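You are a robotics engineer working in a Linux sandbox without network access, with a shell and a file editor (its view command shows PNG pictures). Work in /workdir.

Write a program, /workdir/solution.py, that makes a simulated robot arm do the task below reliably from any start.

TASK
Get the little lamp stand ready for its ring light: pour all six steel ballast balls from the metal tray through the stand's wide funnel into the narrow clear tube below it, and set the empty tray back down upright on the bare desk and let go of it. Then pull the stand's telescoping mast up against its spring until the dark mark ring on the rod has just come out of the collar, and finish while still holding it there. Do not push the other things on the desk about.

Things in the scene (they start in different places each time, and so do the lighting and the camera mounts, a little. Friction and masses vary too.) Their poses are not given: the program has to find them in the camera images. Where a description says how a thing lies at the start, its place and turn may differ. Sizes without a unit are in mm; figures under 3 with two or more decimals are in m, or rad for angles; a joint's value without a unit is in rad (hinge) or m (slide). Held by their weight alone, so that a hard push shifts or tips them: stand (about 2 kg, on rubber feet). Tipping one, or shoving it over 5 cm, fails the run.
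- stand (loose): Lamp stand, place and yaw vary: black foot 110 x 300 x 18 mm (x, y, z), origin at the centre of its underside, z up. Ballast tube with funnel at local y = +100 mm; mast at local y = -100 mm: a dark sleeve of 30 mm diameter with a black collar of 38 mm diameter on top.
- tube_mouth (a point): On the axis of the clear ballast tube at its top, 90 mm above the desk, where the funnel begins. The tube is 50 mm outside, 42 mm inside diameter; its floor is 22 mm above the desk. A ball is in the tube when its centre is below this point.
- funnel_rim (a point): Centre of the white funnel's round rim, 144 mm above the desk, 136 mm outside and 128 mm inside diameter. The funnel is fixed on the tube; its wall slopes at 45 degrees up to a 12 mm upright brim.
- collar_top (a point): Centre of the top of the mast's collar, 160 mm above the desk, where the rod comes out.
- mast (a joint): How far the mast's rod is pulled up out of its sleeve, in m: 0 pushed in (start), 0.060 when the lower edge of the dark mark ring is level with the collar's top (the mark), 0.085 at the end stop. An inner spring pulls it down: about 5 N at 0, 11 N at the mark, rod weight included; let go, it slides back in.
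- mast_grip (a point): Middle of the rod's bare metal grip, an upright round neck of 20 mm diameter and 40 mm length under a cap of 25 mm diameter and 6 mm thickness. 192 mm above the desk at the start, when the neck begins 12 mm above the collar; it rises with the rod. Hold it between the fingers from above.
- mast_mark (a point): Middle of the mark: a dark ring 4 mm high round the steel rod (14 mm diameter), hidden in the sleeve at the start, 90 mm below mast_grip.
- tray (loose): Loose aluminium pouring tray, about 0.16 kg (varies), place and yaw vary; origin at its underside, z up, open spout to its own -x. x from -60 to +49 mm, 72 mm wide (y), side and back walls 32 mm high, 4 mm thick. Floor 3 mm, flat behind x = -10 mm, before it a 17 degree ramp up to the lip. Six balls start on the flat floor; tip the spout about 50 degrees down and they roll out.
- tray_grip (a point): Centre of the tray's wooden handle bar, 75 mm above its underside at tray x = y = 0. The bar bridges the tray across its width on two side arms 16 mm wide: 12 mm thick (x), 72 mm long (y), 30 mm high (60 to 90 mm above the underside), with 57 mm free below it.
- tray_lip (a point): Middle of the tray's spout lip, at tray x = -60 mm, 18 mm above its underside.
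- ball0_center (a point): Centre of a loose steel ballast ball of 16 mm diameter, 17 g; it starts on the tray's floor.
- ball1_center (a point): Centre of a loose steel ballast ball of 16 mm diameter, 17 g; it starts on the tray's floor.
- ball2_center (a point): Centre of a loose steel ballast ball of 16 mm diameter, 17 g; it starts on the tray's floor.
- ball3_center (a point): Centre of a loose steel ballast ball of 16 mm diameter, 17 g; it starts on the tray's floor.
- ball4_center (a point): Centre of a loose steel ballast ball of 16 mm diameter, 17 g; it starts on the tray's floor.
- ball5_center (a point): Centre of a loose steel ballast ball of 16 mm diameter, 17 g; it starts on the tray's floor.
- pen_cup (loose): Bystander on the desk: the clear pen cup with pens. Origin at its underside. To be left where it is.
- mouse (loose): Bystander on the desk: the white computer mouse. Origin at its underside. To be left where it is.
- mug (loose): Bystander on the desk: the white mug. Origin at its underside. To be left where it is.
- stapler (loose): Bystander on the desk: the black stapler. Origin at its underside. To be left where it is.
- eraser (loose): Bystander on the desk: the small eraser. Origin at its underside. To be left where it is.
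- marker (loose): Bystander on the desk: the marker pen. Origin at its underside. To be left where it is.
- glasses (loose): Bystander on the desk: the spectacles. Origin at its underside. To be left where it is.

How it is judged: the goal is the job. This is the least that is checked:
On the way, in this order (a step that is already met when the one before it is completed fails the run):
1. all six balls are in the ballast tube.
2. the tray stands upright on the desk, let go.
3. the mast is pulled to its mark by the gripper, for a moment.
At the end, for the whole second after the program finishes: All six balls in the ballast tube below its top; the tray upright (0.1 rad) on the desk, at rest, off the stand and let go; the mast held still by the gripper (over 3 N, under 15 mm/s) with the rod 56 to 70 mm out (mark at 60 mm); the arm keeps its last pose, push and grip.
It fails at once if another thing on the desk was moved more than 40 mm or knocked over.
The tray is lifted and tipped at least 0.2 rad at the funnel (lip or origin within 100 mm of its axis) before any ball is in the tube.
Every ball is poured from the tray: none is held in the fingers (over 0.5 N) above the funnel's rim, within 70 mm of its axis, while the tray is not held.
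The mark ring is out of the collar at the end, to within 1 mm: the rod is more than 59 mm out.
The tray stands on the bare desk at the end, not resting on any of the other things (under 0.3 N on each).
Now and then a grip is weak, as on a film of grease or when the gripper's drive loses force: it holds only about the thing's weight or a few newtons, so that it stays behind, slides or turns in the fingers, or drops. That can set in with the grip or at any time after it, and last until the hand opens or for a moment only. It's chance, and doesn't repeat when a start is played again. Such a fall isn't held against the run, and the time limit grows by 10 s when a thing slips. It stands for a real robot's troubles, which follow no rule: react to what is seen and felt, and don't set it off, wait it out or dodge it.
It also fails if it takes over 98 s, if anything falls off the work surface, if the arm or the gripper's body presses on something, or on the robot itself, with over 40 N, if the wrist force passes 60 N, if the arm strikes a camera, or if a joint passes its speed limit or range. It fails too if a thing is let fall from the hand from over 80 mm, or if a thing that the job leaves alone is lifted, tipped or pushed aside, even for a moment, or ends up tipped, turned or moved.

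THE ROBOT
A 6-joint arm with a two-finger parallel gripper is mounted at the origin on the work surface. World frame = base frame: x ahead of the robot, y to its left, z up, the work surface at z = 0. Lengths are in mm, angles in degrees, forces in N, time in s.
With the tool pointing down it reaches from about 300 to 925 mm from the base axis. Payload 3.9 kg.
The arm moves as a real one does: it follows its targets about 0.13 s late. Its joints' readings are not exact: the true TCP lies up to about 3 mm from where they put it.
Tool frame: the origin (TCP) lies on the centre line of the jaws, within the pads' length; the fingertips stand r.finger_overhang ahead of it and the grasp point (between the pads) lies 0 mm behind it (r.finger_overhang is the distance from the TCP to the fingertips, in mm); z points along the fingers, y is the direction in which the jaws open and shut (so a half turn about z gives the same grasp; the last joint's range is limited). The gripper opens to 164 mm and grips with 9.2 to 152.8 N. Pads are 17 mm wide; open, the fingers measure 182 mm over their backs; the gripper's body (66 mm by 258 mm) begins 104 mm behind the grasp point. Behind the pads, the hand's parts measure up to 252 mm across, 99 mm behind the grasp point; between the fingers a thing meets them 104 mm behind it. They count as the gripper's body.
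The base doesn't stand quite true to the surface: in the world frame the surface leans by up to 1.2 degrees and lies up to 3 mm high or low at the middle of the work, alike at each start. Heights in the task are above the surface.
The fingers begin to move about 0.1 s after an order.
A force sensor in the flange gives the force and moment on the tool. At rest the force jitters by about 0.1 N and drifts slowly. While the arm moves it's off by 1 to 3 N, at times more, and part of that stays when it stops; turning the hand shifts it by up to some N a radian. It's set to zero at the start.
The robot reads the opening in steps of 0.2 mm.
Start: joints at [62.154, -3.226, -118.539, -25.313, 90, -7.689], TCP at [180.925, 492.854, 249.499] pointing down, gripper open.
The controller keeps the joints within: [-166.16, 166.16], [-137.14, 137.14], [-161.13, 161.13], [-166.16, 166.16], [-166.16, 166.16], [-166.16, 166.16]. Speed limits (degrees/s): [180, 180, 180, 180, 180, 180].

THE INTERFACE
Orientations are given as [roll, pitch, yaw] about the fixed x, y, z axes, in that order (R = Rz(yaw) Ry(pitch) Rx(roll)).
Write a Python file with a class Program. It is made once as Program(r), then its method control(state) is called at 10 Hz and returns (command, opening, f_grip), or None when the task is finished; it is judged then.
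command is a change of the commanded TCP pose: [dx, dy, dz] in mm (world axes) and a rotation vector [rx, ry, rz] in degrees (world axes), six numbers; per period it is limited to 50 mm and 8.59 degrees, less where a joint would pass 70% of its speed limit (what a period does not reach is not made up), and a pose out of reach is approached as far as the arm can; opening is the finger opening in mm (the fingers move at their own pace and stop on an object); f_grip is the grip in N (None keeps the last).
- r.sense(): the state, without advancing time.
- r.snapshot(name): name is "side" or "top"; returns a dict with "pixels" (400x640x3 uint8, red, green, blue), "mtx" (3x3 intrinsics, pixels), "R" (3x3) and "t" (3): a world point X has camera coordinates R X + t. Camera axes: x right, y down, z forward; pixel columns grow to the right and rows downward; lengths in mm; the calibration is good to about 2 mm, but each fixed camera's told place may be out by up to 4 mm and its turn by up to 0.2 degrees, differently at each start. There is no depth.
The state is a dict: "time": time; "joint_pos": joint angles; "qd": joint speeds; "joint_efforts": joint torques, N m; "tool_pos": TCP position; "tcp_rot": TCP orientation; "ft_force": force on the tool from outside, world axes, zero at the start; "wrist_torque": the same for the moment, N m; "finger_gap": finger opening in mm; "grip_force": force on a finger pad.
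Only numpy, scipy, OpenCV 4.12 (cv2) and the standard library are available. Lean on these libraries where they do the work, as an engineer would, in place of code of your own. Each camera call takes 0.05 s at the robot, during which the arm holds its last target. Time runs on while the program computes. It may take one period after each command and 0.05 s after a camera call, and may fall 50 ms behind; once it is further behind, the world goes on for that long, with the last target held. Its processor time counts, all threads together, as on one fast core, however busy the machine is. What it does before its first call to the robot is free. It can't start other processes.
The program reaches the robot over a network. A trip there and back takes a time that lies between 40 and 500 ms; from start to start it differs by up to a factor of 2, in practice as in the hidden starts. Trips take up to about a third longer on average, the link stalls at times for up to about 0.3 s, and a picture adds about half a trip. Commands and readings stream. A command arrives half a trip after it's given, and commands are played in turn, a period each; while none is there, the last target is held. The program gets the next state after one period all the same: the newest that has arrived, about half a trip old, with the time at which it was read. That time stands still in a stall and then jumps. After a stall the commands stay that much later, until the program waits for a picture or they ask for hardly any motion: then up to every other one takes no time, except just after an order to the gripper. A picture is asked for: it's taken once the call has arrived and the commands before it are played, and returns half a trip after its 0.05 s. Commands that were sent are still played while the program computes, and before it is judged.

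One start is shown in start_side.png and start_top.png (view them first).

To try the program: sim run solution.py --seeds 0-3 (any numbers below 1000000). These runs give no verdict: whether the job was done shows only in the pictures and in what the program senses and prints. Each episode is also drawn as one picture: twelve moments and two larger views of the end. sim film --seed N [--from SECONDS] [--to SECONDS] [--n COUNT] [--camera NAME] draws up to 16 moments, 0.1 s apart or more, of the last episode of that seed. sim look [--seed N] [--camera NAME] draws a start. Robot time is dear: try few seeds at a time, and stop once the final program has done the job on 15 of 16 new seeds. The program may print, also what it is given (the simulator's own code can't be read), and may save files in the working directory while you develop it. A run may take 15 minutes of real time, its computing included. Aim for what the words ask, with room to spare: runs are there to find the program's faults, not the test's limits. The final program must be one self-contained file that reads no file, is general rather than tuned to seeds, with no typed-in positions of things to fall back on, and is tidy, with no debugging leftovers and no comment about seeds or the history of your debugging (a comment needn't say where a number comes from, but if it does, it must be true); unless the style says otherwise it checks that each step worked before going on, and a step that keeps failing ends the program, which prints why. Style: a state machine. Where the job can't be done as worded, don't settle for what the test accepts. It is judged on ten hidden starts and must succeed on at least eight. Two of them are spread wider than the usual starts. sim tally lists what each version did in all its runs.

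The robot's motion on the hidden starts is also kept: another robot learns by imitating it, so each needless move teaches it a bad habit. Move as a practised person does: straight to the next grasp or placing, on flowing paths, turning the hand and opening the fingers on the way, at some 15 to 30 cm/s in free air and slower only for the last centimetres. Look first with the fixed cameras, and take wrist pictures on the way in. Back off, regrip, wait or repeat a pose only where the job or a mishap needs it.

View /workdir/start_side.png

View /workdir/start_top.png

```bash
cd /workdir; ls -la; sim --help; sim run --help; sim look --help; sim film --help; nproc; python3 -V
```

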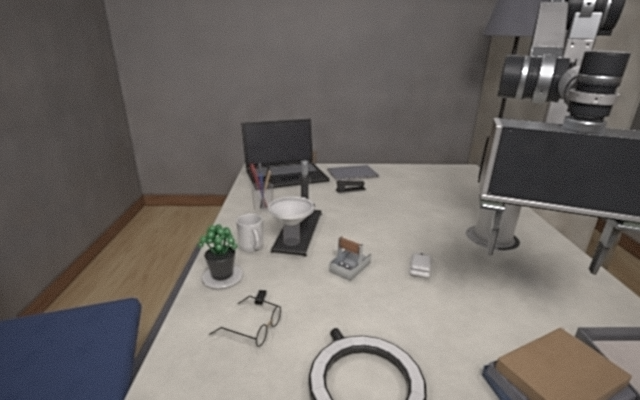

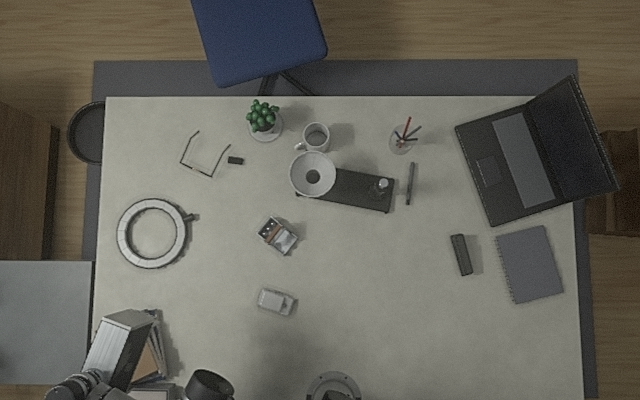

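```text
total 696
drwxr-xr-x  3 agent agent   4096 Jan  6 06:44 .
drwxr-xr-x 23 root  root    4096 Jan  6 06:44 ..
drwxr-xr-x  2 agent agent   4096 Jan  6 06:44 pics
-rw-r--r--  1 agent agent 345116 Jan  1  1970 start_side.png
-rw-r--r--  1 agent agent 351950 Jan  1  1970 start_top.png
usage: sim [-h] {run,look,film,tally} ...

positional arguments:
  {run,look,film,tally}

options:
  -h, --help            show this help message and exit
usage: sim run [-h] [--seeds SEEDS] [--film] program

positional arguments:
  program

options:
  -h, --help     show this help message and exit
  --seeds SEEDS
  --film
usage: sim look [-h] [--seed SEED] [--camera CAMERA]

options:
  -h, --help       show this help message and exit
  --seed SEED
  --camera CAMERA
usage: sim film [-h] [--seed SEED] [--from START] [--to STOP] [--n N]
                [--camera CAMERA]

options:
  -h, --help       show this help message and exit
  --seed SEED
  --from START
  --to STOP
  --n N
  --camera CAMERA
4
Python 3.13.15
```

```bash
cd /workdir; sim look --seed 1; sim look --seed 2 --camera top; ls pics; sim tally; python3 -c "import cv2,scipy,numpy;print(cv2.__version__,scipy.__version__,numpy.__version__)"; pip list 2>/dev/null
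```

```text
picture: /workdir/pics/look_1.png
picture: /workdir/pics/look_2.png
look_1.png
look_2.png
no runs yet
4.12.0 1.16.1 2.3.5
```

View /workdir/pics/look_1.png

View /workdir/pics/look_2.png

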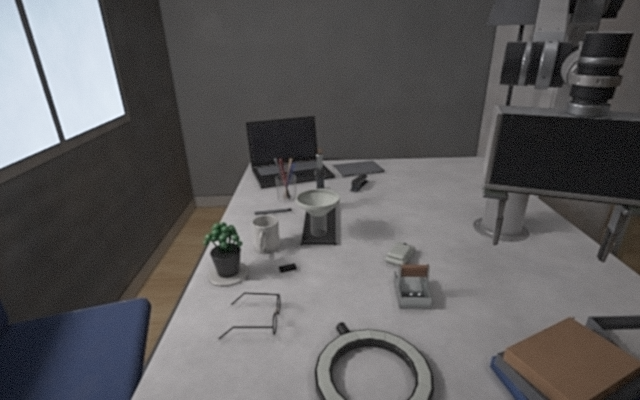

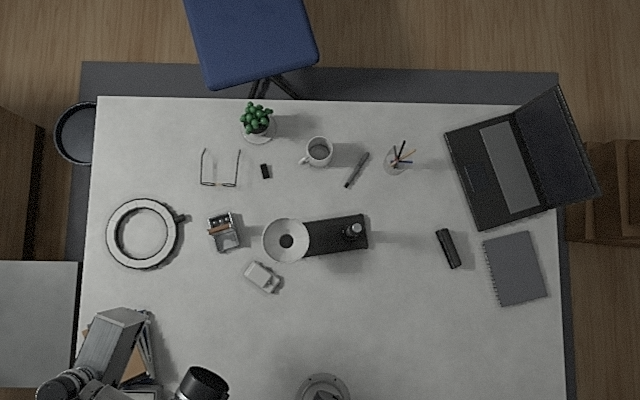

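```bash
cd /workdir; mkdir -p data; cat > grab.py <<'E'
import numpy as np, pickle, time, os
class Program:
    def __init__(s,r):
        s.r=r
        st=r.sense()
        d={'state':st}
        for n in ('top','side'):
            d[n]=[r.snapshot(n) for _ in range(2)]
        t=r.sense()['time']
        k=len(os.listdir('/workdir/data'))
        pickle.dump(d,open(f'/workdir/data/s_{time.time():.3f}_{os.getpid()}.pkl','wb'))
        print(t,r.finger_overhang,[a for a in dir(r) if a[0]!='_'])
        print(st)
        for n in ('top','side'): print({k:v for k,v in d[n][0].items() if k!='pixels'})
    def control(s,st): return None
E
time sim run grab.py --seeds 0-1; ls data pics
```

```text
seed 0: ran (2.06 s)
  peaks (forces smoothed over 0.04 s; joint_speed as a share of its limit): {'wrist_N': 0.05, 'joint_speed': 0.0}
  printed:
    0.7083 11.0 ['PlanningError', 'finger_overhang', 'sense', 'snapshot']
    {'time': 0.0, 'joint_pos': array([  62.15309133,   -3.22273525, -118.57298447,  -25.28849358,
             90.00060317,   -7.6933574 ]), 'qd': array([ 0.0473623 , -0.0511716 , -0.08998694, -0.01040618, -0.06266907,
           -0.00926965]), 'joint_efforts': array([-3.22966850e-01, -3.12034928e+01,  2.95474822e+01, -7.84787518e+00,
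           -5.95702211e-02,  2.09972559e-02]), 'tool_pos': array([180.75224495, 492.50429068, 249.05519301]), 'tcp_rot': array([-1.79991135e+02,  6.11190183e-02,  6.98464531e+01]), 'ft_force': array([0., 0., 0.]), 'wrist_torque': array([-5.33934054e-05, -7.51262272e-04,  4.54446361e-04]), 'grip_force': 0.0, 'finger_gap': 164.052}
    {'mtx': array([[459.64357696,   0.        , 321.06868953],
           [  0.        , 459.64357696, 201.76080377],
           [  0.        ,   0.        ,   1.        ]]), 'R': array([[-0.00590865, -0.99998051, -0.00201494],
           [-0.99242407,  0.00611125, -0.12270748],
           [ 0.1227174 ,  0.00127464, -0.99244084]]), 't': array([  16.91636724,  609.08065264, 1373.37690579])}
    {'mtx': array([[373.87418557,   0.        , 319.11521513],
           [  0.        , 373.87418557, 199.31515937],
           [  0.        ,   0.        ,   1.        ]]), 'R': array([[-9.99490955e-01, -1.21594595e-02,  2.94954078e-02],
           [-3.18901049e-02,  4.07539257e-01, -9.12630689e-01],
           [-9.23440717e-04, -9.13106731e-01, -4.07719568e-01]]), 't': array([ 596.64236991,  133.20798337, 1214.44100711])}
seed 1: ran (1.9 s)
  peaks (forces smoothed over 0.04 s; joint_speed as a share of its limit): {'wrist_N': 0.05, 'joint_speed': 0.0}
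  printed:
    0.5667 11.0 ['PlanningError', 'finger_overhang', 'sense', 'snapshot']
    {'time': 0.0, 'joint_pos': array([  62.15507684,   -3.22091562, -118.57575345,  -25.29046994,
             90.00116405,   -7.68810562]), 'qd': array([-0.01757212, -0.00539736, -0.07613755,  0.02476632,  0.11802315,
            0.07266268]), 'joint_efforts': array([-3.11565923e-01, -3.12724342e+01,  2.95735031e+01, -7.84006750e+00,
           -1.47363384e-03,  4.89264093e-02]), 'tool_pos': array([180.72692722, 492.50110315, 249.02007657]), 'tcp_rot': array([-1.79990235e+02,  6.36335510e-02,  6.98431872e+01]), 'ft_force': array([0., 0., 0.]), 'wrist_torque': array([0.00870756, 0.0058047 , 0.0032811 ]), 'grip_force': 0.0, 'finger_gap': 164.052}
    {'mtx': array([[459.64357696,   0.        , 321.06868953],
           [  0.        , 459.64357696, 201.76080377],
           [  0.        ,   0.        ,   1.        ]]), 'R': array([[-0.02012244, -0.99977786, -0.00627117],
           [-0.99128397,  0.02076751, -0.13009532],
           [ 0.13019666,  0.00359868, -0.99148166]]), 't': array([  38.81067128,  607.19121015, 1393.26926523])}
    {'mtx': array([[373.87418557,   0.        , 319.11521513],
           [  0.        , 373.87418557, 199.31515937],
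           [  0.        ,   0.        ,   1.        ]]), 'R': array([[-0.99992313,  0.00882989, -0.00870387],
           [ 0.01159218,  0.416766  , -0.90893989],
           [-0.00439837, -0.90897092, -0.41683633]]), 't': array([ 597.18469418,  101.94134743, 1236.70147039])}
2 run
data:
s_1799217898.528_993.pkl
s_1799217899.195_994.pkl

pics:
look_1.png
look_2.png

real	0m2.986s
user	0m0.018s
sys	0m0.009s
```

```bash
cd /workdir; sed -i '/print(st)/d;/for n in (.top.,.side.): print/d' grab.py; sim run grab.py --seeds 2-31 | grep -A0 -E "^    [0-9]" | awk '{printf $1" "}'; ls data | wc -l
cat > mont.py <<'E'
import pickle,glob,cv2,numpy as np
F=sorted(glob.glob('data/s_*.pkl'))
D=[pickle.load(open(f,'rb')) for f in F]
for k in range(2):
    T=[cv2.resize(d['top'][0]['pixels'][80:340,140:460,::-1],None,fx=1.5,fy=1.5) for d in D[16*k:16*k+16]]
    cv2.imwrite(f'pics/m{k}.png',np.vstack([np.hstack(T[i*4:i*4+4]) for i in range(4)]))
E
python3 mont.py
```

View /workdir/pics/m0.png

View /workdir/pics/m1.png

```text
0.6333 -- 0.6917 -- 0.7167 -- 0.65 -- 0.5667 -- 0.7167 -- 0.55 -- 0.6 -- 0.7333 -- 0.6333 -- 0.75 -- 0.6083 -- 0.5083 -- 0.5333 -- 0.675 -- 0.525 -- 0.65 -- 0.625 -- 0.5083 -- 0.7917 -- 0.5 -- 0.625 -- 0.775 -- 0.5667 -- 0.6333 -- 0.6 -- 0.575 -- 0.775 -- 0.6833 -- 0.5167 32
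```

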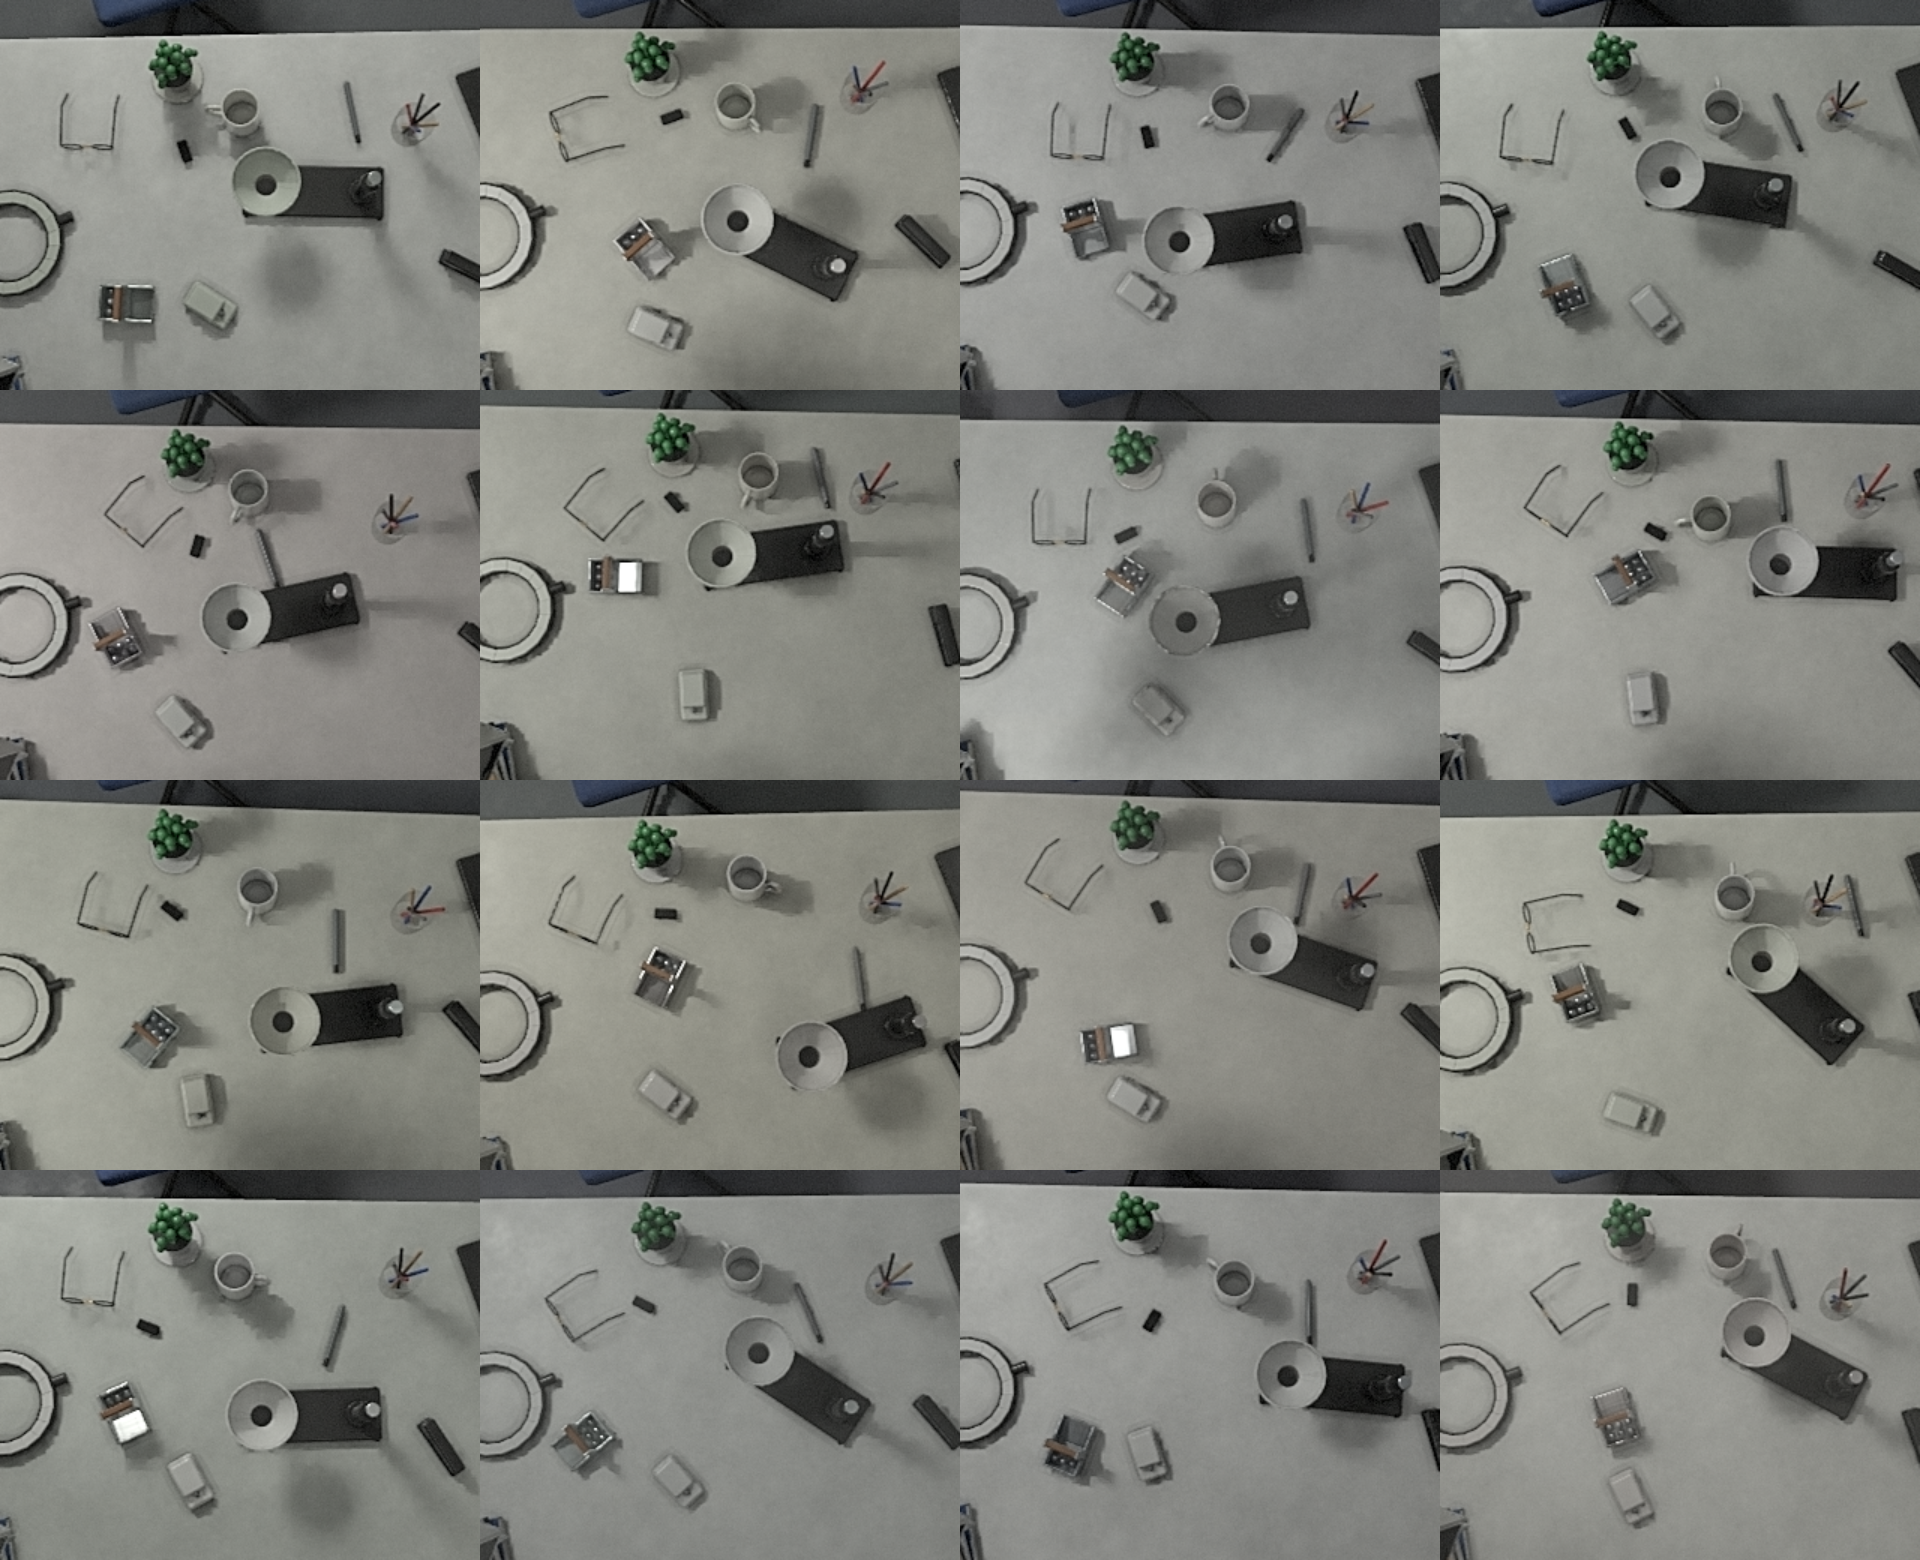

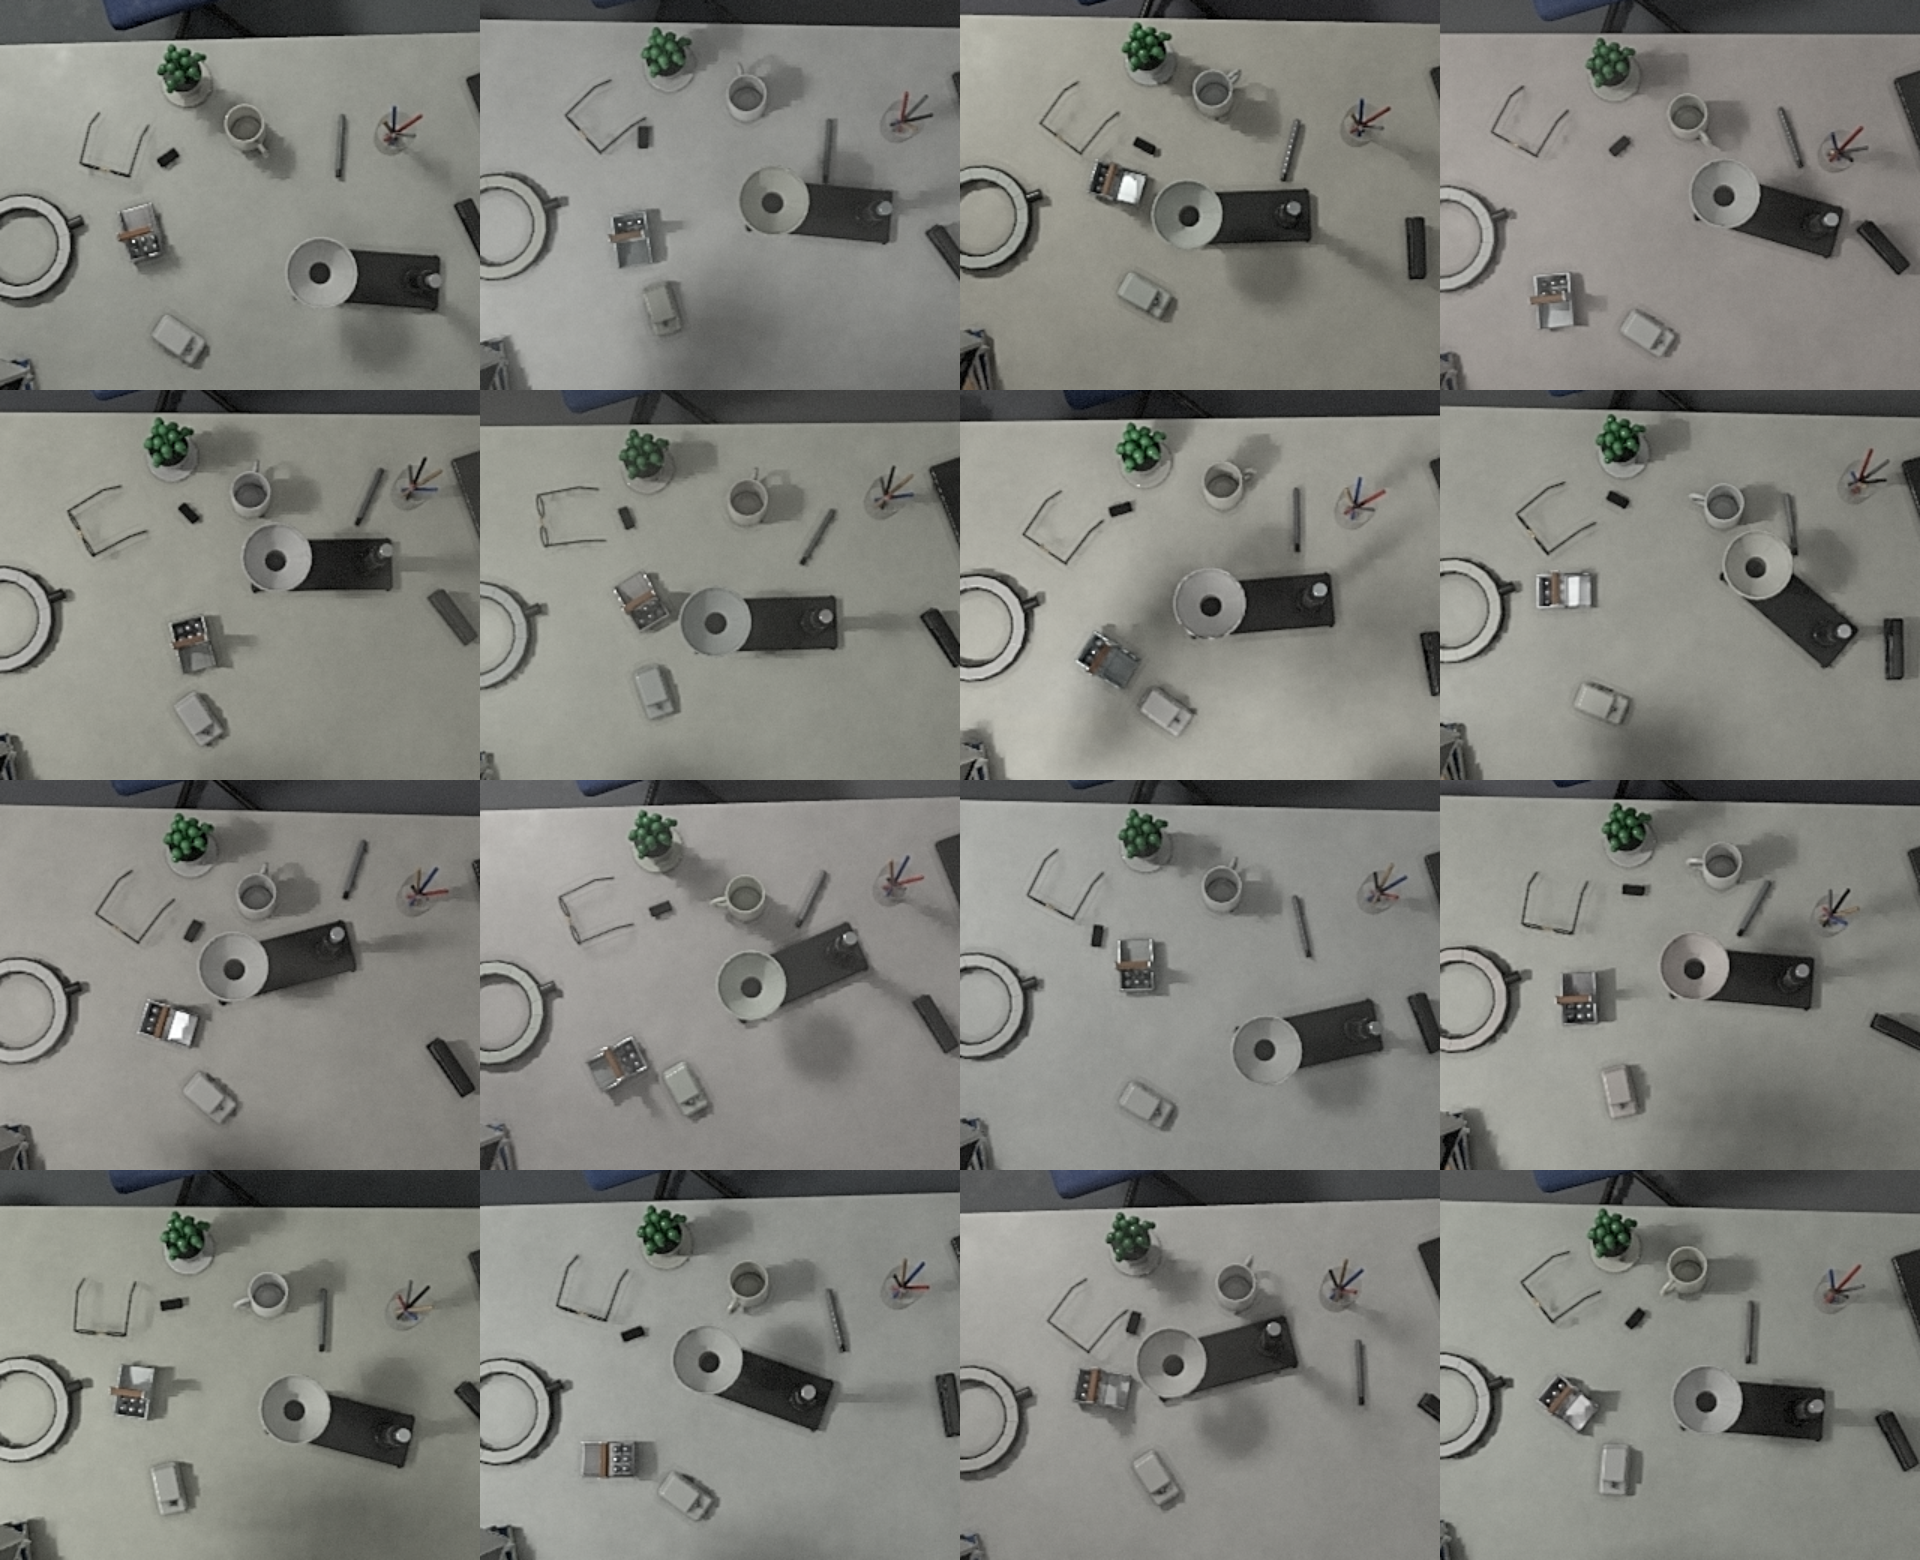

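```bash
cd /workdir; cat > common.py <<'E'
import pickle,glob,cv2,numpy as np
F=sorted(glob.glob('/workdir/data/s_*.pkl'))
D=[pickle.load(open(f,'rb')) for f in F]
def proj(c,X):
    Y=np.asarray(X,float)@c['R'].T+c['t']; u=Y@c['mtx'].T; return u[...,:2]/u[...,2:]
def back(c,uv,z):
    C=-c['R'].T@c['t']; d=c['R'].T@np.linalg.solve(c['mtx'],[uv[0],uv[1],1]); return C+d*(z-C[2])/d[2]
def crop(im,uv,h,s):
    return cv2.resize(cv2.getRectSubPix(im,(2*h,2*h),(float(uv[0]),float(uv[1]))),None,fx=s,fy=s,interpolation=cv2.INTER_CUBIC)
def grid(T,n):
    while len(T)%n: T.append(T[0]*0)
    return np.vstack([np.hstack(T[i:i+n]) for i in range(0,len(T),n)])
E
cat > z.py <<'E'
from common import *
T=[]
for d in D[:16]:
    c=d['top'][0]; im=c['pixels'].astype(np.float32)
    w=cv2.GaussianBlur((im[...,0]-im[...,2])-0.5*abs(im[...,1]-(im[...,0]*.45+im[...,2]*.55)),(0,0),2)
    v,u=np.unravel_index(np.argmax(w[170:310,180:330]),(140,150)); u+=180;v+=170
    P=back(c,(u,v),85); print(P.round())
    T.append(crop(c['pixels'][...,::-1].copy(),(u,v),32,5))
    s=d['side'][0]; T.append(crop(s['pixels'][...,::-1].copy(),proj(s,[P[0],P[1],40]),32,5))
cv2.imwrite('pics/z.png',grid(T,6))
for n in('top','side'):
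  print(np.array([-d[n][0]['R'].T@d[n][0]['t'] for d in D[:5]]))
a,b=[x['pixels'].astype(float) for x in D[0]['top']];print((a-b).std())
E
python3 z.py
```

View /workdir/pics/z.png

```text
[381. 336.  85.]
[477. 243.  85.]
[519. 326.  85.]
[390. 322.  85.]
[469. 361.  85.]
[570. 337.  85.]
[597. 247.  85.]
[606. 221.  85.]
[459. 261.  85.]
[602. 219.  85.]
[422. 269.  85.]
[541. 330.  85.]
[492. 317.  85.]
[432. 379.  85.]
[385. 351.  85.]
[458. 226.  85.]
[[ 421.28087901   21.17827042 1460.63704635]
 [ 436.02900691   11.44322888 1437.76816209]
 [ 430.99505667   39.0789888  1463.65575819]
 [ 430.08719265   33.70561037 1451.91993997]
 [ 421.97972653    8.35037938 1464.8451431 ]]
[[ 601.39653381 1076.36690676  613.35847211]
 [ 601.70813274 1061.88162364  599.12284595]
 [ 597.38446876 1078.98832076  634.82283084]
 [ 585.57731081 1073.23590266  617.88044716]
 [ 617.30131387 1049.86037792  627.55182201]]
3.8518896133593783
```

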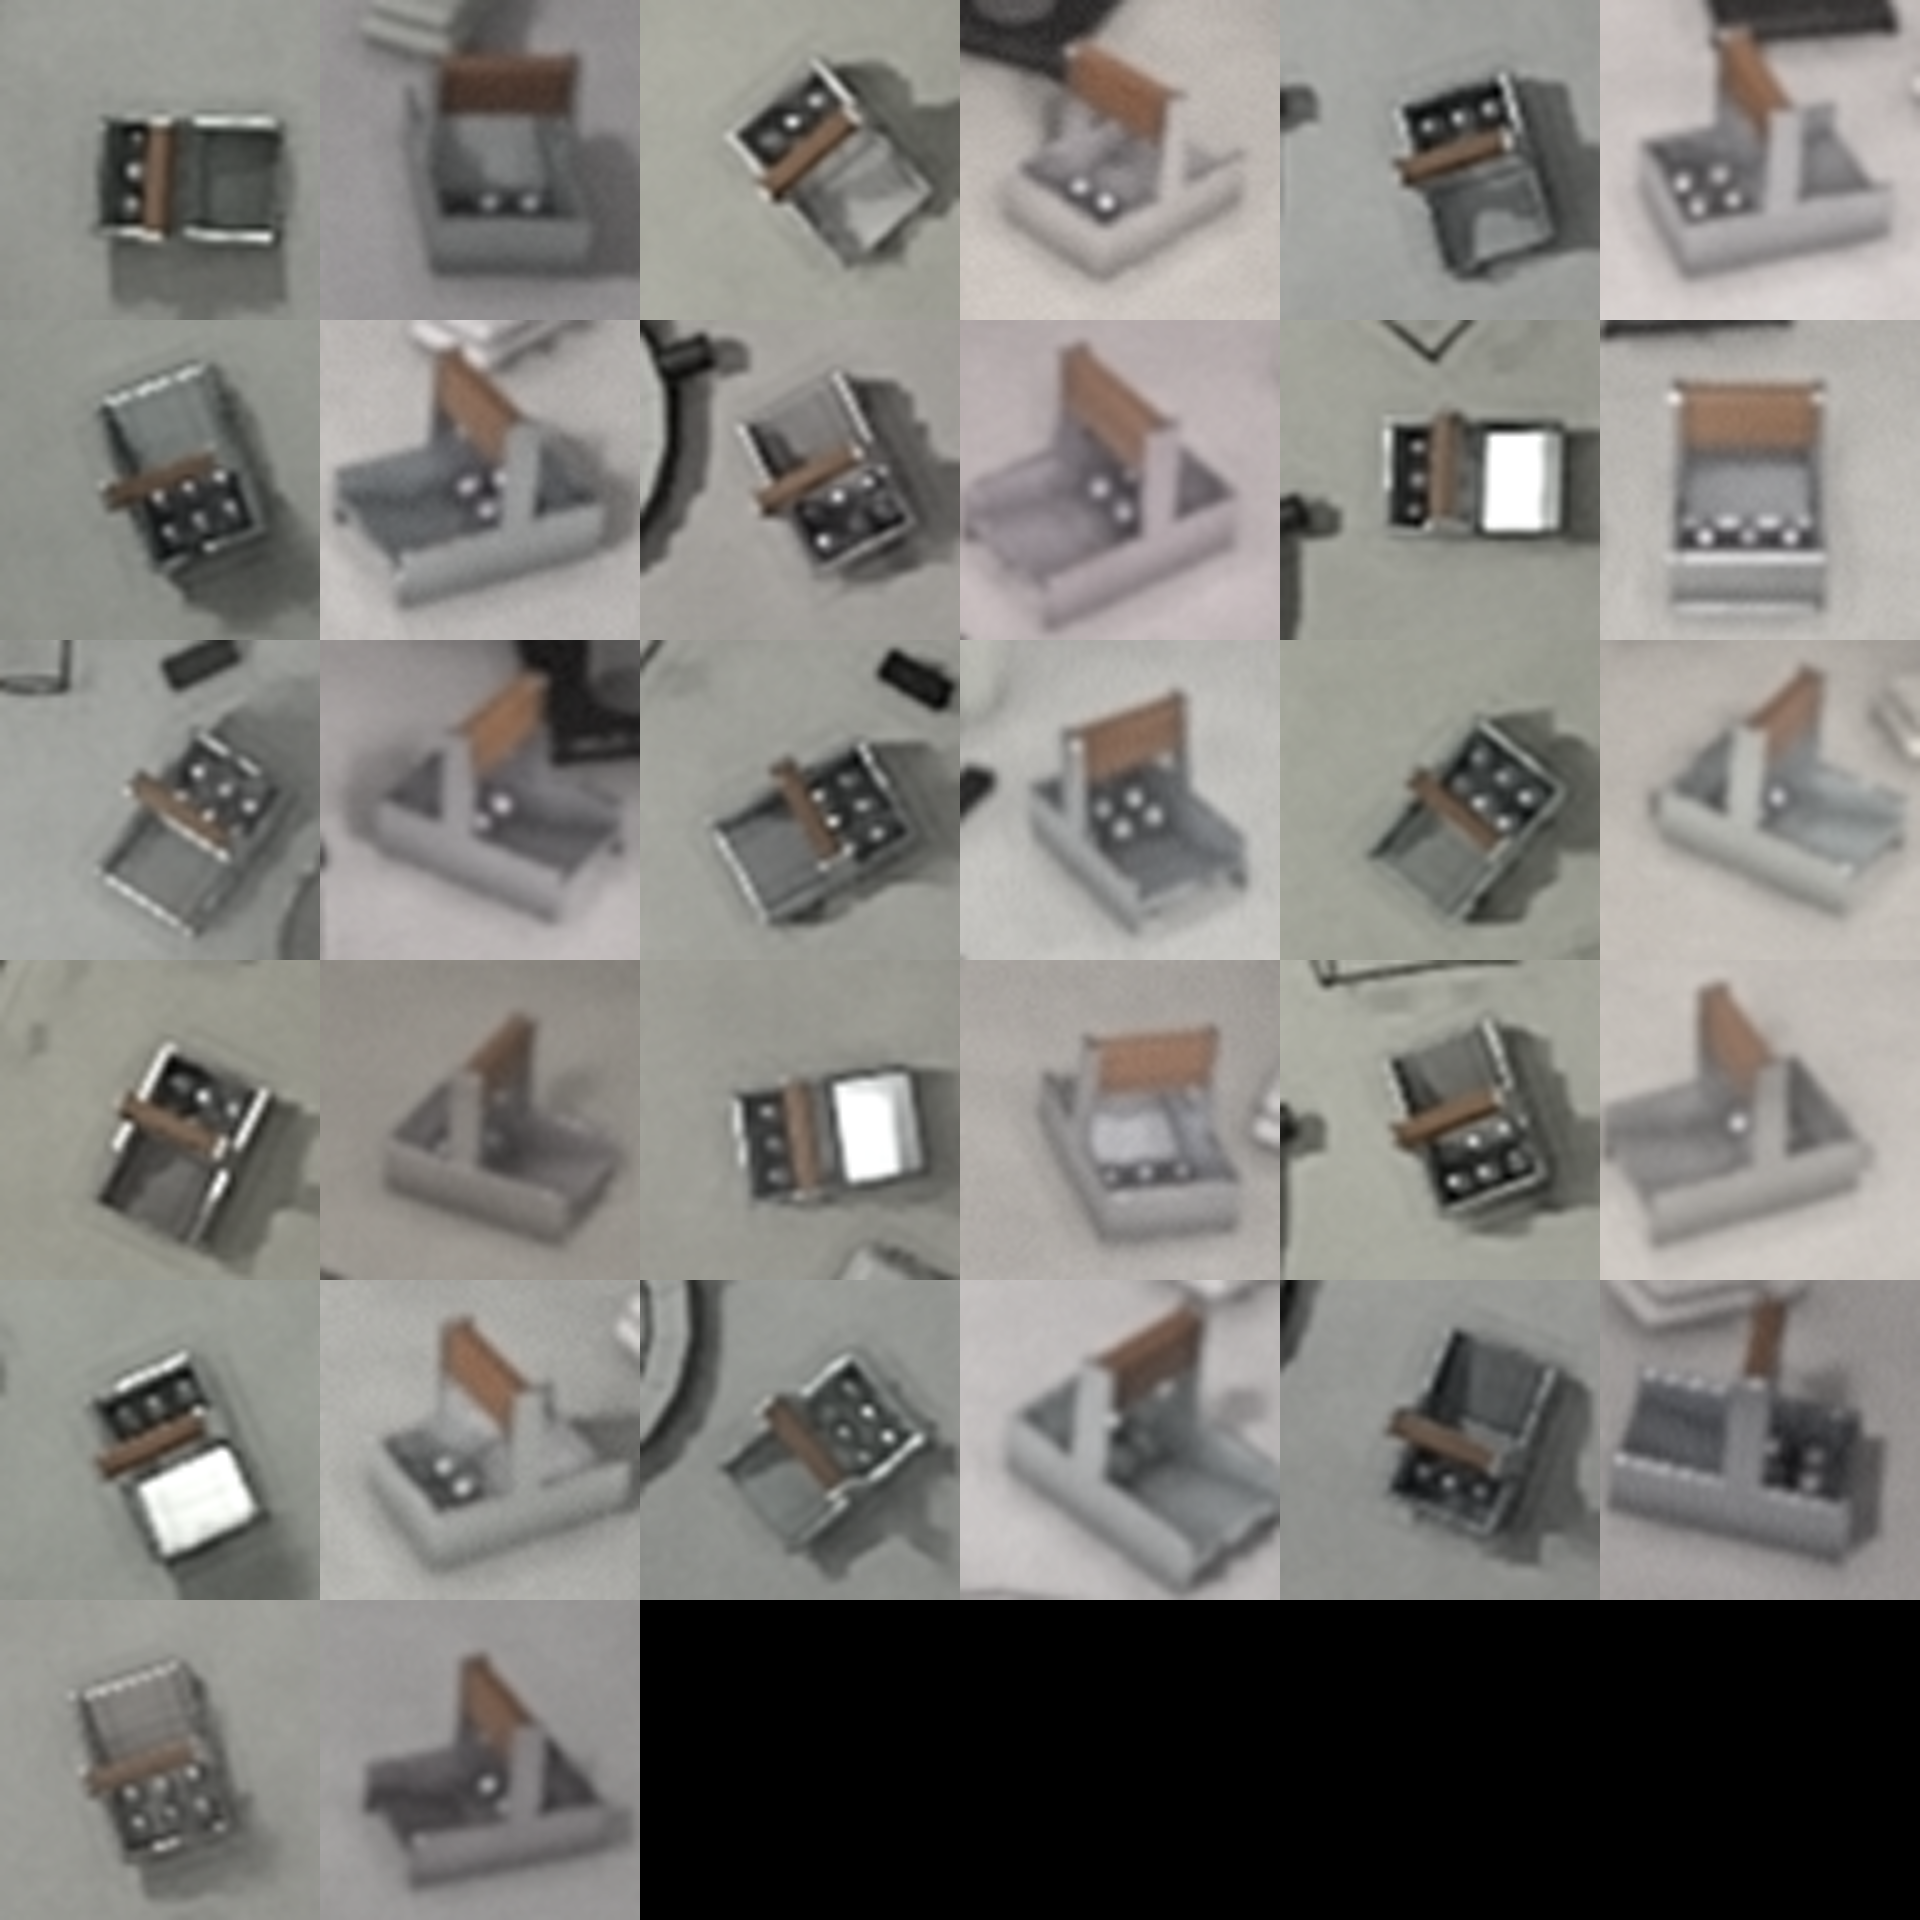

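```bash
cd /workdir; cat > z.py <<'E'
from common import *
T=[]
for d in D[:8]:
    c=d['top'][0]; im=c['pixels'].astype(np.float32).mean(2)
    w=cv2.GaussianBlur(im,(0,0),10)
    v,u=np.unravel_index(np.argmin(w[170:310,280:430]),(140,150)); u+=280;v+=170
    P=back(c,(u-15,v),18)
    T.append(crop(c['pixels'][...,::-1].copy(),(u-15,v),68,3.5))
    s=d['side'][0]; T.append(crop(s['pixels'][...,::-1].copy(),proj(s,[P[0],P[1],80]),68,3.5))
cv2.imwrite('pics/z.png',grid(T,4))
E
python3 z.py
```

View /workdir/pics/z.png

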